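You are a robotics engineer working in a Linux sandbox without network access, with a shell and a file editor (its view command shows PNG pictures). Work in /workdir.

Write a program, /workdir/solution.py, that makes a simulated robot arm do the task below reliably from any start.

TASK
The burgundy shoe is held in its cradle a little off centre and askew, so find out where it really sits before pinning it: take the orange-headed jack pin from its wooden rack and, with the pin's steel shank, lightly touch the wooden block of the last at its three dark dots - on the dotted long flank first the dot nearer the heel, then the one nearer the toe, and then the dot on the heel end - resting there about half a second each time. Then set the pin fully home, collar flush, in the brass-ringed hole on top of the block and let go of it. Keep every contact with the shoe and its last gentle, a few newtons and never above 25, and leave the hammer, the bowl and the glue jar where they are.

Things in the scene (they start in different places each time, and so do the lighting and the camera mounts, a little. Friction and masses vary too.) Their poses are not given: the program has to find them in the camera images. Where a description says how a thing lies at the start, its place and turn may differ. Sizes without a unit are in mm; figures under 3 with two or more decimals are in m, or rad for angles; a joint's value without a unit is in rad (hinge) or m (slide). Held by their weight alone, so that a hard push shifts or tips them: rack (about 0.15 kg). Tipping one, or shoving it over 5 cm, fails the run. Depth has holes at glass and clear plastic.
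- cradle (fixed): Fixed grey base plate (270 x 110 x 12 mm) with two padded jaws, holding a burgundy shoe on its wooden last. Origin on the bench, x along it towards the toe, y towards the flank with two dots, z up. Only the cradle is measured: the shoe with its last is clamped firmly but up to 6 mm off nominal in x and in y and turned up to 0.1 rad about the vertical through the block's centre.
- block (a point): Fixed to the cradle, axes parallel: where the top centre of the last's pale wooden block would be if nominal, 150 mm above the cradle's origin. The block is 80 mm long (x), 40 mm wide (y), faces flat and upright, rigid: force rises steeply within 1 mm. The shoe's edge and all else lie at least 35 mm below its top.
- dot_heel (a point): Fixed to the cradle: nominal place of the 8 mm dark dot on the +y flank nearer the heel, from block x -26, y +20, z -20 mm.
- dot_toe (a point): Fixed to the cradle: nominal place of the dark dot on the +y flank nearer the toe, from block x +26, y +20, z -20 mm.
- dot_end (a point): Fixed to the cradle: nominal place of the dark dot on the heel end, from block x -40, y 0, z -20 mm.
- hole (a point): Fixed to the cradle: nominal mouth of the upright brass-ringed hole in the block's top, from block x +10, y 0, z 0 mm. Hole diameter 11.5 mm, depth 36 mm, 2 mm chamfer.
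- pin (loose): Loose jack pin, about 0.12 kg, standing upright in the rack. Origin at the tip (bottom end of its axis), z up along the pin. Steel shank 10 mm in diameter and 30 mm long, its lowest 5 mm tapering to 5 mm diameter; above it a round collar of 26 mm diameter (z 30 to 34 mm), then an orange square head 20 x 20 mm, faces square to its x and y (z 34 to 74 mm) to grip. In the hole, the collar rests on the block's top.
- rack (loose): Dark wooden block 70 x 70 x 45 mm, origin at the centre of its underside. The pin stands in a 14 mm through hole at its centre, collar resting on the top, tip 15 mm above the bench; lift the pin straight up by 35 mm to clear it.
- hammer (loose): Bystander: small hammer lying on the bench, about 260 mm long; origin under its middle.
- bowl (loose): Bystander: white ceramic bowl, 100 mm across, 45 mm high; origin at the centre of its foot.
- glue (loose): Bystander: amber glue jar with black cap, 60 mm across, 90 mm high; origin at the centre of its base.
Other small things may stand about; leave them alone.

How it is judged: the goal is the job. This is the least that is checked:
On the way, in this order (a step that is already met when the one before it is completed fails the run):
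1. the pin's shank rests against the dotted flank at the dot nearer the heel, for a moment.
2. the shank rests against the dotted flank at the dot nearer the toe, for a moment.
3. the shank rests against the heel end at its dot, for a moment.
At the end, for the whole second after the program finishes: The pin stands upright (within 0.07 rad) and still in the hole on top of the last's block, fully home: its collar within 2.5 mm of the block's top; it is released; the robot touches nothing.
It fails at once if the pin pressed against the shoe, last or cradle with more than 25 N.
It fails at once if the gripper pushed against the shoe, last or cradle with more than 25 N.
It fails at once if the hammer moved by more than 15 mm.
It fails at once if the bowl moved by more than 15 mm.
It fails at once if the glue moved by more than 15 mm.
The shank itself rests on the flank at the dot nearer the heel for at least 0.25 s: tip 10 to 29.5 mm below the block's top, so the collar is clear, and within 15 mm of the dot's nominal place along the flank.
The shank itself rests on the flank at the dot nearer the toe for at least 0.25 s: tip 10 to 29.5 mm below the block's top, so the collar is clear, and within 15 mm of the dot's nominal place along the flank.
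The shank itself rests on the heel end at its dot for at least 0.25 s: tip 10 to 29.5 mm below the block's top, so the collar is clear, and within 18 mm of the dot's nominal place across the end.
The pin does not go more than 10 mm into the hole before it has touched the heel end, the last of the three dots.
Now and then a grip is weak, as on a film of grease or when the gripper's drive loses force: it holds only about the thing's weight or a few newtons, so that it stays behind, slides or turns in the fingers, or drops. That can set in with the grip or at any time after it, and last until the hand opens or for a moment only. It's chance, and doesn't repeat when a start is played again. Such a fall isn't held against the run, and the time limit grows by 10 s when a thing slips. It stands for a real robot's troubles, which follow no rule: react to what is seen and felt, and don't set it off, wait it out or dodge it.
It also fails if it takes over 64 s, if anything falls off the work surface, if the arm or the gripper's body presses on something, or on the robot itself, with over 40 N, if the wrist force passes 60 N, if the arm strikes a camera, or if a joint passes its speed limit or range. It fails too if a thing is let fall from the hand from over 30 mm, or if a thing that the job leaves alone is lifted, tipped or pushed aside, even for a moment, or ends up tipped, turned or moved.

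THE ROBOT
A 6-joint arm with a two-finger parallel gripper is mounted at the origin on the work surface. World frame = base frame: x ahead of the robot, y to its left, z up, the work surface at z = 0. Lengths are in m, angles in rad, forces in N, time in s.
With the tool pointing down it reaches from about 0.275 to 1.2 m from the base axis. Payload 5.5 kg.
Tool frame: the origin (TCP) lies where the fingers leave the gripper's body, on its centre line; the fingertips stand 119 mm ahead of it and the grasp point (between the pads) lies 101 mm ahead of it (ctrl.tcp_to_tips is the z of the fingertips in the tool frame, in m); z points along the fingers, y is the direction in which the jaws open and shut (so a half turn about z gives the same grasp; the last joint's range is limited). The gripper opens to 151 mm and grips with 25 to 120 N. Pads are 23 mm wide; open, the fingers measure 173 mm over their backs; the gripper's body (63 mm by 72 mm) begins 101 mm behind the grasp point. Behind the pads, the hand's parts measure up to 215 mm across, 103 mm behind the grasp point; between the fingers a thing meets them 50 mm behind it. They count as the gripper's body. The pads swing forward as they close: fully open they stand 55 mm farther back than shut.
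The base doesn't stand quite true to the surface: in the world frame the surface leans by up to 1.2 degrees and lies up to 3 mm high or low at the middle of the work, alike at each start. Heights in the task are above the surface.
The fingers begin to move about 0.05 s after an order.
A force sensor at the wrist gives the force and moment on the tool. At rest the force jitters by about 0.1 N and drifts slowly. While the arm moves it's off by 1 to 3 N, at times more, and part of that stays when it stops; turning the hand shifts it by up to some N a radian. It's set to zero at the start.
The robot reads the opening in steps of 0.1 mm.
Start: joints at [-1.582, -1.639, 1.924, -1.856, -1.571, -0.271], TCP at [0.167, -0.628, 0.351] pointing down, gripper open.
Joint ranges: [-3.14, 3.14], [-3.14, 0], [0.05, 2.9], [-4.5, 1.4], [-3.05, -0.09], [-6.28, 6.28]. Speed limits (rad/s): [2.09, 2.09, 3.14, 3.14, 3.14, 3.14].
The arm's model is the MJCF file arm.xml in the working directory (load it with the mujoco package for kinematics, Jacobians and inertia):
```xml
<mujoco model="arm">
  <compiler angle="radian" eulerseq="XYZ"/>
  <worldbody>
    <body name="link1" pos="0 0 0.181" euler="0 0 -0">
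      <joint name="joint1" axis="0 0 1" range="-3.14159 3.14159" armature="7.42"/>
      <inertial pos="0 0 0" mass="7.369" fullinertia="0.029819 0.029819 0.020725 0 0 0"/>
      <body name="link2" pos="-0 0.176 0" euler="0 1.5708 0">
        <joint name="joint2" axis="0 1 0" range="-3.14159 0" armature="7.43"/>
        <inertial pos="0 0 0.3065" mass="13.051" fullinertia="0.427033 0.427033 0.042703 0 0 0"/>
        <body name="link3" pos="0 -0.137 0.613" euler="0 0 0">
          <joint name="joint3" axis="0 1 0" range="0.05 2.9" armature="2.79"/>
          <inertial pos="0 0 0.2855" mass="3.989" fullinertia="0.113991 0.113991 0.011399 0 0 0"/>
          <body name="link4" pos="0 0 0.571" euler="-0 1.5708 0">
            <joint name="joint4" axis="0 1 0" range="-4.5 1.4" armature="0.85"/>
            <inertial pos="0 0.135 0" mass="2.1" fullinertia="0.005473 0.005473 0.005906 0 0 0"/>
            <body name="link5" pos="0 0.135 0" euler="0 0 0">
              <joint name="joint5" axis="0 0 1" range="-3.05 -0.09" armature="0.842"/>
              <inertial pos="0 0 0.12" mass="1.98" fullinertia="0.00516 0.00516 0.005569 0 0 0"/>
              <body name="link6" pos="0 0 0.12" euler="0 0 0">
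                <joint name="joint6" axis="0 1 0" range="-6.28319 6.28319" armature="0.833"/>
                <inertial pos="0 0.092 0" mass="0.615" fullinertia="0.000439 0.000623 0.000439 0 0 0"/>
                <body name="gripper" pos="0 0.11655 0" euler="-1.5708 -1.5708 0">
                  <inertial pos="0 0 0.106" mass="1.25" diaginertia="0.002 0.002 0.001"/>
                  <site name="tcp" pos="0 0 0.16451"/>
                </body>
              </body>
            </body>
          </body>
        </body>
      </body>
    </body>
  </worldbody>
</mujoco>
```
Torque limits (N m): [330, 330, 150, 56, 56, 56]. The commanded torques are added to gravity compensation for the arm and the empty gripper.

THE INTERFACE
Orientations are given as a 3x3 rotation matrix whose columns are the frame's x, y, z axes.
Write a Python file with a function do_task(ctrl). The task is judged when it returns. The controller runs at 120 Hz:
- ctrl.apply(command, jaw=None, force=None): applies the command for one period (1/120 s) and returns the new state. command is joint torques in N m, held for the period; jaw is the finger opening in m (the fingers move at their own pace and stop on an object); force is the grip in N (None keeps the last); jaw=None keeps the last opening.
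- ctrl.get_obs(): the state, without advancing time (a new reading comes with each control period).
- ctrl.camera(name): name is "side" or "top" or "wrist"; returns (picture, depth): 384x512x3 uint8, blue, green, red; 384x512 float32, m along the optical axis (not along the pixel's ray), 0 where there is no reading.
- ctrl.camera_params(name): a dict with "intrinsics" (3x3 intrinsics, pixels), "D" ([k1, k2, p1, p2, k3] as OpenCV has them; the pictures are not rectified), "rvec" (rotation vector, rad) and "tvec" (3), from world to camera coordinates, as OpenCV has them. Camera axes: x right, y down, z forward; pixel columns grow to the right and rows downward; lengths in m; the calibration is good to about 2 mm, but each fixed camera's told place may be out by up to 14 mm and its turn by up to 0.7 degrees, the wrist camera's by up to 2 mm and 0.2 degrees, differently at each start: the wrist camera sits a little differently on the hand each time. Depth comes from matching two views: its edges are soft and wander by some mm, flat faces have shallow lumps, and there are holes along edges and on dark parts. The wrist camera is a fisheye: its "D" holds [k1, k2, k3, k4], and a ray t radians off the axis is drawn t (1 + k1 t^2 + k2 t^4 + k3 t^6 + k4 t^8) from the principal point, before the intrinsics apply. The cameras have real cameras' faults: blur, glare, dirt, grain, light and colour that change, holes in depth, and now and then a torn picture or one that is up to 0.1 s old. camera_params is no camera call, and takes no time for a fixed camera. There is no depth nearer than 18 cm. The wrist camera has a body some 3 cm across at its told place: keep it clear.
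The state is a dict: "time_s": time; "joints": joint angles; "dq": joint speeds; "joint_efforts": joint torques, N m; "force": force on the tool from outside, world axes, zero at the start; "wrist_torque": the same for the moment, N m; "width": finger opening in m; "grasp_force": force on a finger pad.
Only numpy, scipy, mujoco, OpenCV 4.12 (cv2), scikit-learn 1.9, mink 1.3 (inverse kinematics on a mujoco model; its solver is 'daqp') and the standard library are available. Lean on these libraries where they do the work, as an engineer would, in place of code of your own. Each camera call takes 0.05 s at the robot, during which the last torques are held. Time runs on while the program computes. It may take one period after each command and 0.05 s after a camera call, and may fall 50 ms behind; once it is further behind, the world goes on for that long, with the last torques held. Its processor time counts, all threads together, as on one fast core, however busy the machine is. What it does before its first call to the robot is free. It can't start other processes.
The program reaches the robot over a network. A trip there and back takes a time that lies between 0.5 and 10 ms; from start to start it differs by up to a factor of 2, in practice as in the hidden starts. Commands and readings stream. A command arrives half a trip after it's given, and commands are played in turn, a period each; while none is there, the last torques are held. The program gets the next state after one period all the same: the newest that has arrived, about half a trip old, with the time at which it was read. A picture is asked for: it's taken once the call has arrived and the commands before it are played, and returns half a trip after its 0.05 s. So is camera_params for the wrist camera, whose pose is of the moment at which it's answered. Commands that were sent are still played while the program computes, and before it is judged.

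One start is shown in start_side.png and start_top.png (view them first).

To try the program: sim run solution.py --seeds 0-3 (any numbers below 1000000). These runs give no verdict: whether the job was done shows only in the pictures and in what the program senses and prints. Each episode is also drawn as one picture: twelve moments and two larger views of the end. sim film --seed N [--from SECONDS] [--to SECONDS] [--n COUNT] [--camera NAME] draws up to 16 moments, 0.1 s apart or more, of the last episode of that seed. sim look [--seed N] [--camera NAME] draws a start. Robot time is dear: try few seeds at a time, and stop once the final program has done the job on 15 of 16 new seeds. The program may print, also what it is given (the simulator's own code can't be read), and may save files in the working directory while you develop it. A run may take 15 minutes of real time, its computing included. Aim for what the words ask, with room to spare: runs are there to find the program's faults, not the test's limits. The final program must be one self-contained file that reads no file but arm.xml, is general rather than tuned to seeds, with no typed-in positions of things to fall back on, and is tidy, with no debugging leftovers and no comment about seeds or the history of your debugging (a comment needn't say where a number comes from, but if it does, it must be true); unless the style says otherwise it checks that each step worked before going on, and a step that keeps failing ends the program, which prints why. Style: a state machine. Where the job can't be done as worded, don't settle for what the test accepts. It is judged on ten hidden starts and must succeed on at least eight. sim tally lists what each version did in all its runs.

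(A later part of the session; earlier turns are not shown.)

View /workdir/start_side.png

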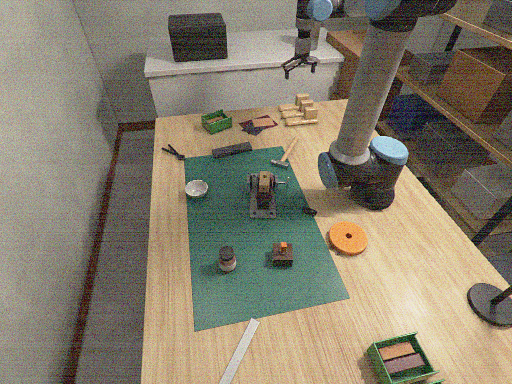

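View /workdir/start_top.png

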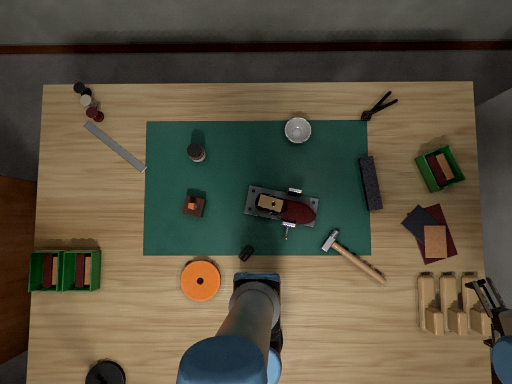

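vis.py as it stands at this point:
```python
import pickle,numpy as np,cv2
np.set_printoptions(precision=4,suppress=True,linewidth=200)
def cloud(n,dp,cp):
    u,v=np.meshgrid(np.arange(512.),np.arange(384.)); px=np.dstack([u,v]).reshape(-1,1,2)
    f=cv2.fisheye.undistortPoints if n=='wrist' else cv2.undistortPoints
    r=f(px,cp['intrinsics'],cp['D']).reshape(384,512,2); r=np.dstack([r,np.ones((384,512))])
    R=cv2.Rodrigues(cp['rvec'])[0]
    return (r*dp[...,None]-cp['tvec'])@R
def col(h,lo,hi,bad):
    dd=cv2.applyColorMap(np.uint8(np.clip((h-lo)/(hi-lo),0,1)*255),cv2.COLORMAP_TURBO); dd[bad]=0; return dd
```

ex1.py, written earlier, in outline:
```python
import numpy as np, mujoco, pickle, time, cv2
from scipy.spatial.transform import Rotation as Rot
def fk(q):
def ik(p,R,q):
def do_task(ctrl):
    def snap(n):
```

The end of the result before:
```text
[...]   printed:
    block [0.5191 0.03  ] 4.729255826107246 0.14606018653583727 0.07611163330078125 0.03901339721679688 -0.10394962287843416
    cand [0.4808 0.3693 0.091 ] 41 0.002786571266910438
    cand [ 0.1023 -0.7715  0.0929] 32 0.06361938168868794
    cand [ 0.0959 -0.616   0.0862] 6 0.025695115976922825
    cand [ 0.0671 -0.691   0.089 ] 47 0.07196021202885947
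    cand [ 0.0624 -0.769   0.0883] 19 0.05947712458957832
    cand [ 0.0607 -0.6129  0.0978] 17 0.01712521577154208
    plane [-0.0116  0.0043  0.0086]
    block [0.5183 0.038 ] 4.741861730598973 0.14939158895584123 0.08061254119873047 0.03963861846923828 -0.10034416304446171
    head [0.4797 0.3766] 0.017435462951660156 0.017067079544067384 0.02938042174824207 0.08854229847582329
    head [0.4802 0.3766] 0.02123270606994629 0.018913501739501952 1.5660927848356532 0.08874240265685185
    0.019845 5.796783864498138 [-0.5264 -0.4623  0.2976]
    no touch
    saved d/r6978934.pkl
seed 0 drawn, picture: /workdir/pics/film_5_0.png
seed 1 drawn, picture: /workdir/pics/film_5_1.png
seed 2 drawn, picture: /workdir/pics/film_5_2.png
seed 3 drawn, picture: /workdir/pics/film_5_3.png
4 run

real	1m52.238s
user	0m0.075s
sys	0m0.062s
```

```bash
cd /workdir; cat > show.py <<'E'
from vis import *
import sys
o=pickle.load(open(f'd/s{sys.argv[1]}.pkl','rb')); T=[]
for n,im,dp,cp,ob in o['pics']:
    if n!='wrist': continue
    a=im[110:290,130:310].copy(); d=dp[110:290,130:310]
    a=cv2.resize(a,None,fx=1.8,fy=1.8); cv2.putText(a,'%.1f'%ob['time_s'],(2,14),0,.5,(0,0,255))
    T.append(np.vstack([a,cv2.resize(col(d,.18,.3,d==0),None,fx=1.8,fy=1.8,interpolation=0)]))
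if len(sys.argv)>2: T=T[int(sys.argv[2]):]
T=T[:18]
while len(T)%6: T.append(T[0]*0)
cv2.imwrite(f'm{sys.argv[1]}.png',np.vstack([np.hstack(T[i:i+6]) for i in range(0,len(T),6)]))
E
python show.py 0; python show.py 3; python - <<'E'
from vis import *
from ex1 import fk
for s,a,b,k in((3,8,16.5,12),(1,25.5,29.5,5)):
  o=pickle.load(open(f'd/s{s}.pkl','rb'))
  for ob,t,j in o['log'][::k]:
    if a<ob['time_s']<b: print(round(ob['time_s'],2),fk(ob['joints'])[0],ob['force'].round(1),ob['wrist_torque'].round(2),round(ob['width'],4),round(ob['grasp_force'],1))
E
```

View /workdir/m0.png

View /workdir/m3.png

View /workdir/pics/film_5_3.png

```text
8.07 [0.4812 0.3763 0.1754] [-0.3 -0.4 -0.1] [ 0.02 -0.11  0.01] 0.0198 5.8
8.17 [0.4812 0.3763 0.1754] [-0.5 -0.5  0.3] [ 0.01 -0.02  0.  ] 0.0198 5.8
8.27 [0.4812 0.3763 0.1754] [-0.4 -0.6  0.4] [-0.04 -0.07  0.  ] 0.0198 5.8
8.42 [0.4811 0.3762 0.1761] [-0.5 -0.7 -1.7] [-0.02 -0.07  0.  ] 0.0198 5.5
8.52 [0.4811 0.3762 0.181 ] [-0.1 -0.5 -1.4] [-0.01 -0.02  0.  ] 0.0198 4.7
8.62 [0.4813 0.3762 0.1905] [-0.8 -0.5 -1.1] [-0.01  0.03  0.  ] 0.0197 4.6
8.72 [0.4814 0.3761 0.2022] [-0.7 -0.4 -1. ] [-0.01 -0.01  0.  ] 0.0196 5.8
8.82 [0.4815 0.3761 0.2126] [-0.5 -0.4  0.3] [-0.01 -0.04  0.01] 0.0138 0.0
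8.92 [0.4817 0.376  0.2188] [-0.5 -0.7  0.6] [-0.03 -0.04  0.  ] 0.0 0.0
9.02 [0.4817 0.376  0.2203] [-0.4 -0.5 -0.2] [-0.01 -0.03  0.01] 0.0 0.0
9.12 [0.4817 0.376  0.2204] [-0.3 -0.5 -0.2] [-0.01 -0.04  0.01] 0.0 0.0
9.27 [0.4816 0.376  0.2209] [-0.7 -0.4 -2.4] [-0.03 -0.03  0.01] 0.0 0.0
9.37 [0.4818 0.376  0.2306] [-0.9 -0.3 -2.9] [-0.03 -0.03 -0.  ] 0.0 0.0
9.47 [0.4821 0.3759 0.2539] [-0.4 -1.1 -1.1] [-0.04 -0.05 -0.  ] -0.0 0.0
9.57 [0.4825 0.3758 0.2845] [-0.3 -1.3  1.2] [-0.02 -0.03  0.  ] 0.0 0.0
9.67 [0.4829 0.3757 0.3119] [-0.4 -0.9  2.4] [-0.02 -0.03  0.  ] 0.0 0.0
9.77 [0.483  0.3756 0.3273] [-0.4 -0.3  2.5] [-0.01 -0.03  0.01] 0.0 0.0
9.87 [0.4829 0.3756 0.3301] [-0.5 -0.3 -0.1] [ 0.   -0.05  0.  ] 0.0 0.0
9.97 [0.4832 0.3744 0.3303] [-0.7  0.5 -0.5] [0.19 0.   0.  ] -0.0 0.0
10.07 [0.4848 0.3673 0.3302] [-0.8  1.8 -0.4] [0.28 0.04 0.01] 0.0 0.0
10.17 [0.4884 0.3511 0.3298] [-1.3  2.  -0.4] [0.33 0.06 0.  ] -0.0 0.0
10.27 [0.4942 0.325  0.3291] [-0.2  0.7  0.3] [ 0.28  0.03 -0.01] -0.0 0.0
10.37 [0.502  0.2901 0.3282] [-1.9  1.5 -0.5] [0.18 0.02 0.01] -0.0 0.0
10.47 [0.5112 0.2491 0.3272] [-1.   0.1 -0.7] [ 0.07 -0.03  0.  ] 0.0 0.0
10.57 [0.5209 0.2056 0.3261] [-0.6 -0.2 -0.4] [-0.06 -0.03  0.  ] 0.0 0.0
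10.67 [0.5304 0.1634 0.3251] [-0.9 -1.3 -0.8] [-0.18 -0.06  0.  ] 0.0 0.0
10.77 [0.5387 0.1261 0.3241] [-0.5 -1.8 -1. ] [-0.28 -0.1   0.01] 0.0 0.0
10.87 [0.5453 0.0967 0.3234] [-0.4 -2.3 -0.6] [-0.35 -0.1   0.01] 0.0 0.0
10.97 [0.5497 0.077  0.3229] [-0.2 -2.1 -0.3] [-0.32 -0.08  0.01] 0.0 0.0
11.07 [0.5519 0.067  0.3226] [-0.2 -1.6 -0.4] [-0.27 -0.09  0.  ] 0.0 0.0
11.17 [0.5525 0.0643 0.3226] [-0.4 -0.9 -0.3] [-0.1  -0.05  0.  ] 0.0 0.0
11.27 [0.5525 0.0642 0.3226] [-0.6 -0.4 -0.3] [-0.02 -0.03  0.01] 0.0 0.0
11.42 [0.5525 0.0642 0.3226] [-0.5 -0.5  0.2] [-0.01 -0.03  0.  ] 0.0 0.0
11.52 [0.5525 0.0642 0.3205] [-0.5 -0.3  0.4] [-0.03 -0.03  0.  ] 0.0 0.0
11.62 [0.5524 0.0642 0.3144] [-0.3 -0.4  0.4] [-0.02 -0.03  0.01] 0.0 0.0
11.72 [0.5523 0.0643 0.3052] [-0.7 -0.1 -0. ] [-0.01 -0.04  0.  ] 0.0 0.0
11.82 [0.5522 0.0643 0.2956] [-0.7 -0.5 -1.2] [-0.01 -0.03  0.  ] -0.0 0.0
11.92 [0.5521 0.0643 0.2883] [-0.1 -0.3 -0.8] [-0.02 -0.04  0.  ] 0.0 0.0
12.02 [0.5521 0.0643 0.285 ] [-0.5 -0.6 -0.7] [-0.02 -0.04  0.  ] 0.0 0.0
12.12 [0.5521 0.0643 0.2847] [-0.7 -0.3  0. ] [-0.   -0.01  0.  ] 0.0 0.0
12.22 [0.5521 0.0643 0.2846] [-0.7 -0.4 -0.1] [-0.   -0.01  0.01] 0.0 0.0
12.32 [0.5521 0.0643 0.2846] [ 0.2 -0.5 -0.3] [-0.03 -0.17  0.  ] 0.0 0.0
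12.42 [0.5513 0.0643 0.2846] [-0.6 -0.4 -0.2] [-0.01 -0.01  0.01] 0.0 0.0
12.52 [0.5506 0.0643 0.2846] [-0.5 -0.6 -0.3] [-0.02 -0.03  0.  ] -0.0 0.0
12.62 [0.5498 0.0643 0.2846] [-0.4 -0.3 -0.2] [-0.01 -0.03  0.01] 0.0 0.0
12.72 [0.5492 0.0643 0.2846] [-0.5 -0.2 -0.1] [ 0.   -0.03  0.  ] 0.0 0.0
12.82 [0.5485 0.0642 0.2846] [-0.6 -0.4 -0.2] [-0.01 -0.02  0.01] -0.0 0.0
12.92 [0.5478 0.0642 0.2846] [-0.3 -0.3 -0.2] [-0.02 -0.03  0.  ] 0.0 0.0
13.02 [0.547  0.0642 0.2846] [-0.4 -0.4 -0.3] [-0.02 -0.03  0.  ] -0.0 0.0
13.12 [0.5464 0.0642 0.2846] [-0.6 -0.5 -0.4] [-0.02 -0.04  0.  ] 0.0 0.0
13.22 [0.5457 0.0642 0.2847] [-0.6 -0.5 -0.2] [-0.02 -0.03  0.  ] 0.0 0.0
13.32 [0.545  0.0641 0.2847] [-0.6 -0.6 -0.2] [-0.02 -0.03  0.01] 0.0 0.0
13.42 [0.5443 0.0641 0.2847] [-0.5 -0.5 -0.2] [-0.01 -0.04  0.  ] 0.0 0.0
13.52 [0.5436 0.0641 0.2847] [-0.5 -0.5 -0.3] [-0.01 -0.02 -0.  ] -0.0 0.0
13.62 [0.5429 0.0641 0.2847] [-0.4 -0.6 -0.5] [-0.02 -0.03  0.01] 0.0 0.0
13.72 [0.5422 0.0641 0.2847] [-0.5 -0.5 -0.2] [-0.02 -0.04 -0.  ] 0.0 0.0
13.82 [0.5415 0.0641 0.2847] [-0.4 -0.5 -0. ] [-0.01 -0.02  0.01] 0.0 0.0
13.92 [0.5408 0.064  0.2847] [-0.3 -0.4 -0.2] [-0.01 -0.05  0.  ] 0.0 0.0
14.02 [0.5401 0.064  0.2847] [-0.6 -0.4 -0.1] [-0.02 -0.01 -0.  ] -0.0 0.0
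14.12 [0.5394 0.0639 0.2847] [-0.6 -0.2 -0.2] [-0.01 -0.03  0.  ] -0.0 0.0
14.22 [0.5387 0.0639 0.2847] [-0.4 -0.4 -0.1] [-0.03 -0.05  0.01] 0.0 0.0
14.32 [0.538  0.0639 0.2847] [-0.4 -0.5 -0.1] [-0.02 -0.04 -0.  ] -0.0 0.0
14.42 [0.5373 0.0639 0.2847] [-0.5 -0.5 -0.1] [-0.03 -0.03  0.  ] -0.0 0.0
14.52 [0.5366 0.0639 0.2847] [-0.6 -0.3 -0.1] [ 0.   -0.02  0.01] 0.0 0.0
14.62 [0.5359 0.0639 0.2848] [-0.5 -0.4 -0.2] [-0.01 -0.02  0.  ] 0.0 0.0
14.72 [0.5352 0.0639 0.2848] [-0.6 -0.3 -0.1] [-0.02 -0.05  0.  ] 0.0 0.0
14.82 [0.5345 0.0638 0.2848] [-0.6 -0.6 -0.2] [-0.03 -0.04 -0.  ] 0.0 0.0
25.54 [0.4337 0.0424 0.2885] [-1.3  1.7 -1.2] [ 0.02 -0.02  0.02] 0.0181 59.9
25.58 [0.4337 0.0424 0.2879] [-1.1  1.8 -0.9] [-0.01 -0.03  0.02] 0.0181 59.9
25.62 [0.4337 0.0424 0.2873] [-1.1  1.6 -1. ] [-0.01 -0.04  0.02] 0.0181 59.9
25.67 [0.4337 0.0424 0.2867] [-1.1  1.8 -1. ] [ 0.02 -0.02  0.01] 0.0181 59.9
25.71 [0.4337 0.0424 0.2861] [-1.   1.7 -1. ] [-0.   -0.02  0.01] 0.0181 59.9
25.75 [0.4336 0.0424 0.2854] [-1.1  1.7 -1. ] [-0.01 -0.03  0.02] 0.0181 59.9
25.79 [0.4336 0.0424 0.2848] [-1.2  1.7 -1.1] [-0.01 -0.03  0.02] 0.0181 59.9
25.83 [0.4336 0.0425 0.2842] [-1.1  1.9 -0.7] [ 0.02 -0.03  0.02] 0.0181 59.9
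25.88 [0.4336 0.0425 0.2835] [-0.9  1.8 -0.9] [-0.03 -0.05  0.02] 0.0181 59.9
25.92 [0.4336 0.0425 0.2829] [-1.3  1.8 -1. ] [0.   0.01 0.02] 0.0181 59.9
25.96 [0.4336 0.0425 0.2823] [-1.   1.7 -0.8] [-0.01 -0.05  0.02] 0.0181 59.9
26.0 [0.4336 0.0425 0.2817] [-1.2  1.7 -0.7] [-0.02 -0.04  0.02] 0.0181 59.9
26.04 [0.4336 0.0425 0.281 ] [-1.1  1.6 -0.9] [-0.   -0.03  0.02] 0.0181 59.9
26.08 [0.4336 0.0425 0.2804] [-0.9  1.7 -1. ] [ 0.   -0.05  0.02] 0.0181 59.9
26.12 [0.4336 0.0425 0.2798] [-1.2  1.6 -1. ] [-0.03 -0.03  0.02] 0.0181 59.9
26.17 [0.4336 0.0425 0.2792] [-1.3  1.8 -0.9] [-0.   -0.03  0.02] 0.0181 59.9
26.21 [0.4337 0.0424 0.2787] [-4.4  2.8 10.7] [0.37 1.24 0.03] 0.0181 61.9
26.25 [0.4338 0.0424 0.2791] [-0.4  1.7  1.7] [-0.01 -0.18  0.02] 0.0181 60.1
26.29 [0.4338 0.0424 0.2787] [-3.7  2.  13. ] [0.15 1.05 0.03] 0.0181 62.3
26.33 [0.4339 0.0423 0.279 ] [-0.4  1.8  2. ] [ 0.   -0.17  0.01] 0.0181 60.0
26.38 [0.4339 0.0423 0.2787] [-3.9  2.2 12.3] [0.25 1.2  0.03] 0.0181 62.1
26.42 [0.434  0.0423 0.279 ] [-0.8  1.7  1.9] [ 0.01 -0.15  0.02] 0.0181 60.0
26.46 [0.434  0.0423 0.2787] [-4.1  2.2 11.4] [0.23 1.23 0.02] 0.0181 62.0
26.5 [0.434  0.0422 0.279 ] [-0.8  1.8  1.4] [ 0.   -0.13  0.02] 0.0181 59.9
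26.54 [0.434  0.0422 0.2788] [-2.4  2.2  6. ] [0.25 0.6  0.02] 0.0181 61.4
26.58 [0.4339 0.0422 0.2789] [-1.   1.8  0.1] [-0.   -0.08  0.02] 0.0181 59.9
26.62 [0.434  0.0422 0.2788] [-0.8  1.7 -2. ] [-0.02 -0.13  0.02] 0.0181 59.9
26.67 [0.4339 0.0422 0.2787] [-1.8  1.1 11.6] [-0.21  0.12  0.03] 0.0181 62.3
26.71 [0.4339 0.0422 0.279 ] [-1.2  1.5  0.7] [-0.03 -0.08  0.02] 0.0181 59.9
26.75 [0.4337 0.0422 0.2788] [-1.8  1.7  2.7] [-0.08 -0.06  0.02] 0.0181 60.7
26.79 [0.4336 0.0423 0.2785] [-1.3  1.7  0.2] [-0.   -0.01  0.02] 0.0232 0.0
26.83 [0.4335 0.0424 0.2784] [-1.4  1.8  0.2] [ 0.01 -0.01  0.01] 0.0298 0.0
26.88 [0.4335 0.0424 0.2783] [-1.4  1.7  0.2] [ 0.01 -0.    0.02] 0.0365 0.0
26.92 [0.4335 0.0424 0.2783] [-1.3  1.7  0.3] [ 0.01 -0.01  0.02] 0.0431 0.0
26.96 [0.4335 0.0424 0.2783] [-1.2  1.7  0.2] [ 0.01 -0.03  0.02] 0.0491 0.0
27.0 [0.4335 0.0424 0.2783] [-1.   1.6  0.3] [-0.02 -0.04  0.01] 0.05 0.0
27.04 [0.4335 0.0424 0.2783] [-1.2  1.8  0.2] [ 0.02 -0.02  0.02] 0.05 0.0
27.08 [0.4335 0.0424 0.2783] [-1.2  1.6 -0. ] [ 0.01 -0.02  0.01] 0.05 0.0
27.12 [0.4335 0.0424 0.2783] [-1.3  1.6  0.1] [ 0.01 -0.01  0.02] 0.05 0.0
27.17 [0.4335 0.0424 0.2783] [-1.2  1.7  0.1] [ 0.01 -0.02  0.01] 0.05 0.0
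27.21 [0.4335 0.0424 0.2783] [-1.1  1.5  0.3] [-0.01 -0.06  0.02] 0.05 0.0
27.25 [0.4335 0.0424 0.2783] [-1.3  1.8  0.1] [ 0.02 -0.02  0.02] 0.05 0.0
27.29 [0.4335 0.0424 0.2783] [-1.1  1.7  0. ] [-0.   -0.03  0.02] 0.05 0.0
27.33 [0.4334 0.0424 0.2785] [-1.2  1.7 -1.8] [ 0.   -0.03  0.02] 0.05 0.0
27.38 [0.4335 0.0424 0.2805] [-1.4  1.8 -2.4] [-0.01 -0.03  0.02] 0.05 0.0
27.42 [0.4335 0.0423 0.2849] [-1.1  1.7 -2.2] [-0.01 -0.04  0.02] 0.05 0.0
27.46 [0.4336 0.0423 0.2919] [-1.7  1.9 -2.6] [-0.01 -0.04  0.02] 0.05 0.0
27.5 [0.4338 0.0423 0.3007] [-1.3  1.5 -0.4] [ 0.   -0.04  0.02] 0.05 0.0
27.54 [0.4339 0.0422 0.3104] [-0.7  1.4  0.4] [-0.   -0.01  0.02] 0.05 0.0
27.58 [0.434  0.0421 0.3198] [-1.4  2.1  1.5] [-0.01 -0.02  0.02] 0.05 0.0
27.62 [0.4341 0.0421 0.3278] [-0.8  1.9  2.5] [ 0.01 -0.02  0.02] 0.05 0.0
27.67 [0.4342 0.0421 0.3337] [-0.9  1.5  3.1] [ 0.02 -0.02  0.02] 0.05 0.0
27.71 [0.4342 0.0421 0.3371] [-1.2  1.7  2.7] [-0.   -0.02  0.02] 0.05 0.0
27.75 [0.4341 0.0421 0.3381] [-1.4  1.9  1.4] [ 0.01 -0.02  0.02] 0.05 0.0
27.79 [0.4341 0.0421 0.3381] [-1.4  1.8 -0.3] [ 0.01 -0.    0.02] 0.05 0.0
27.83 [0.4341 0.0421 0.3381] [-1.3  1.8  0.1] [ 0.   -0.01  0.02] 0.05 0.0
27.88 [0.4341 0.0421 0.3382] [-1.3  1.8  0.1] [ 0.01 -0.02  0.02] 0.05 0.0
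```

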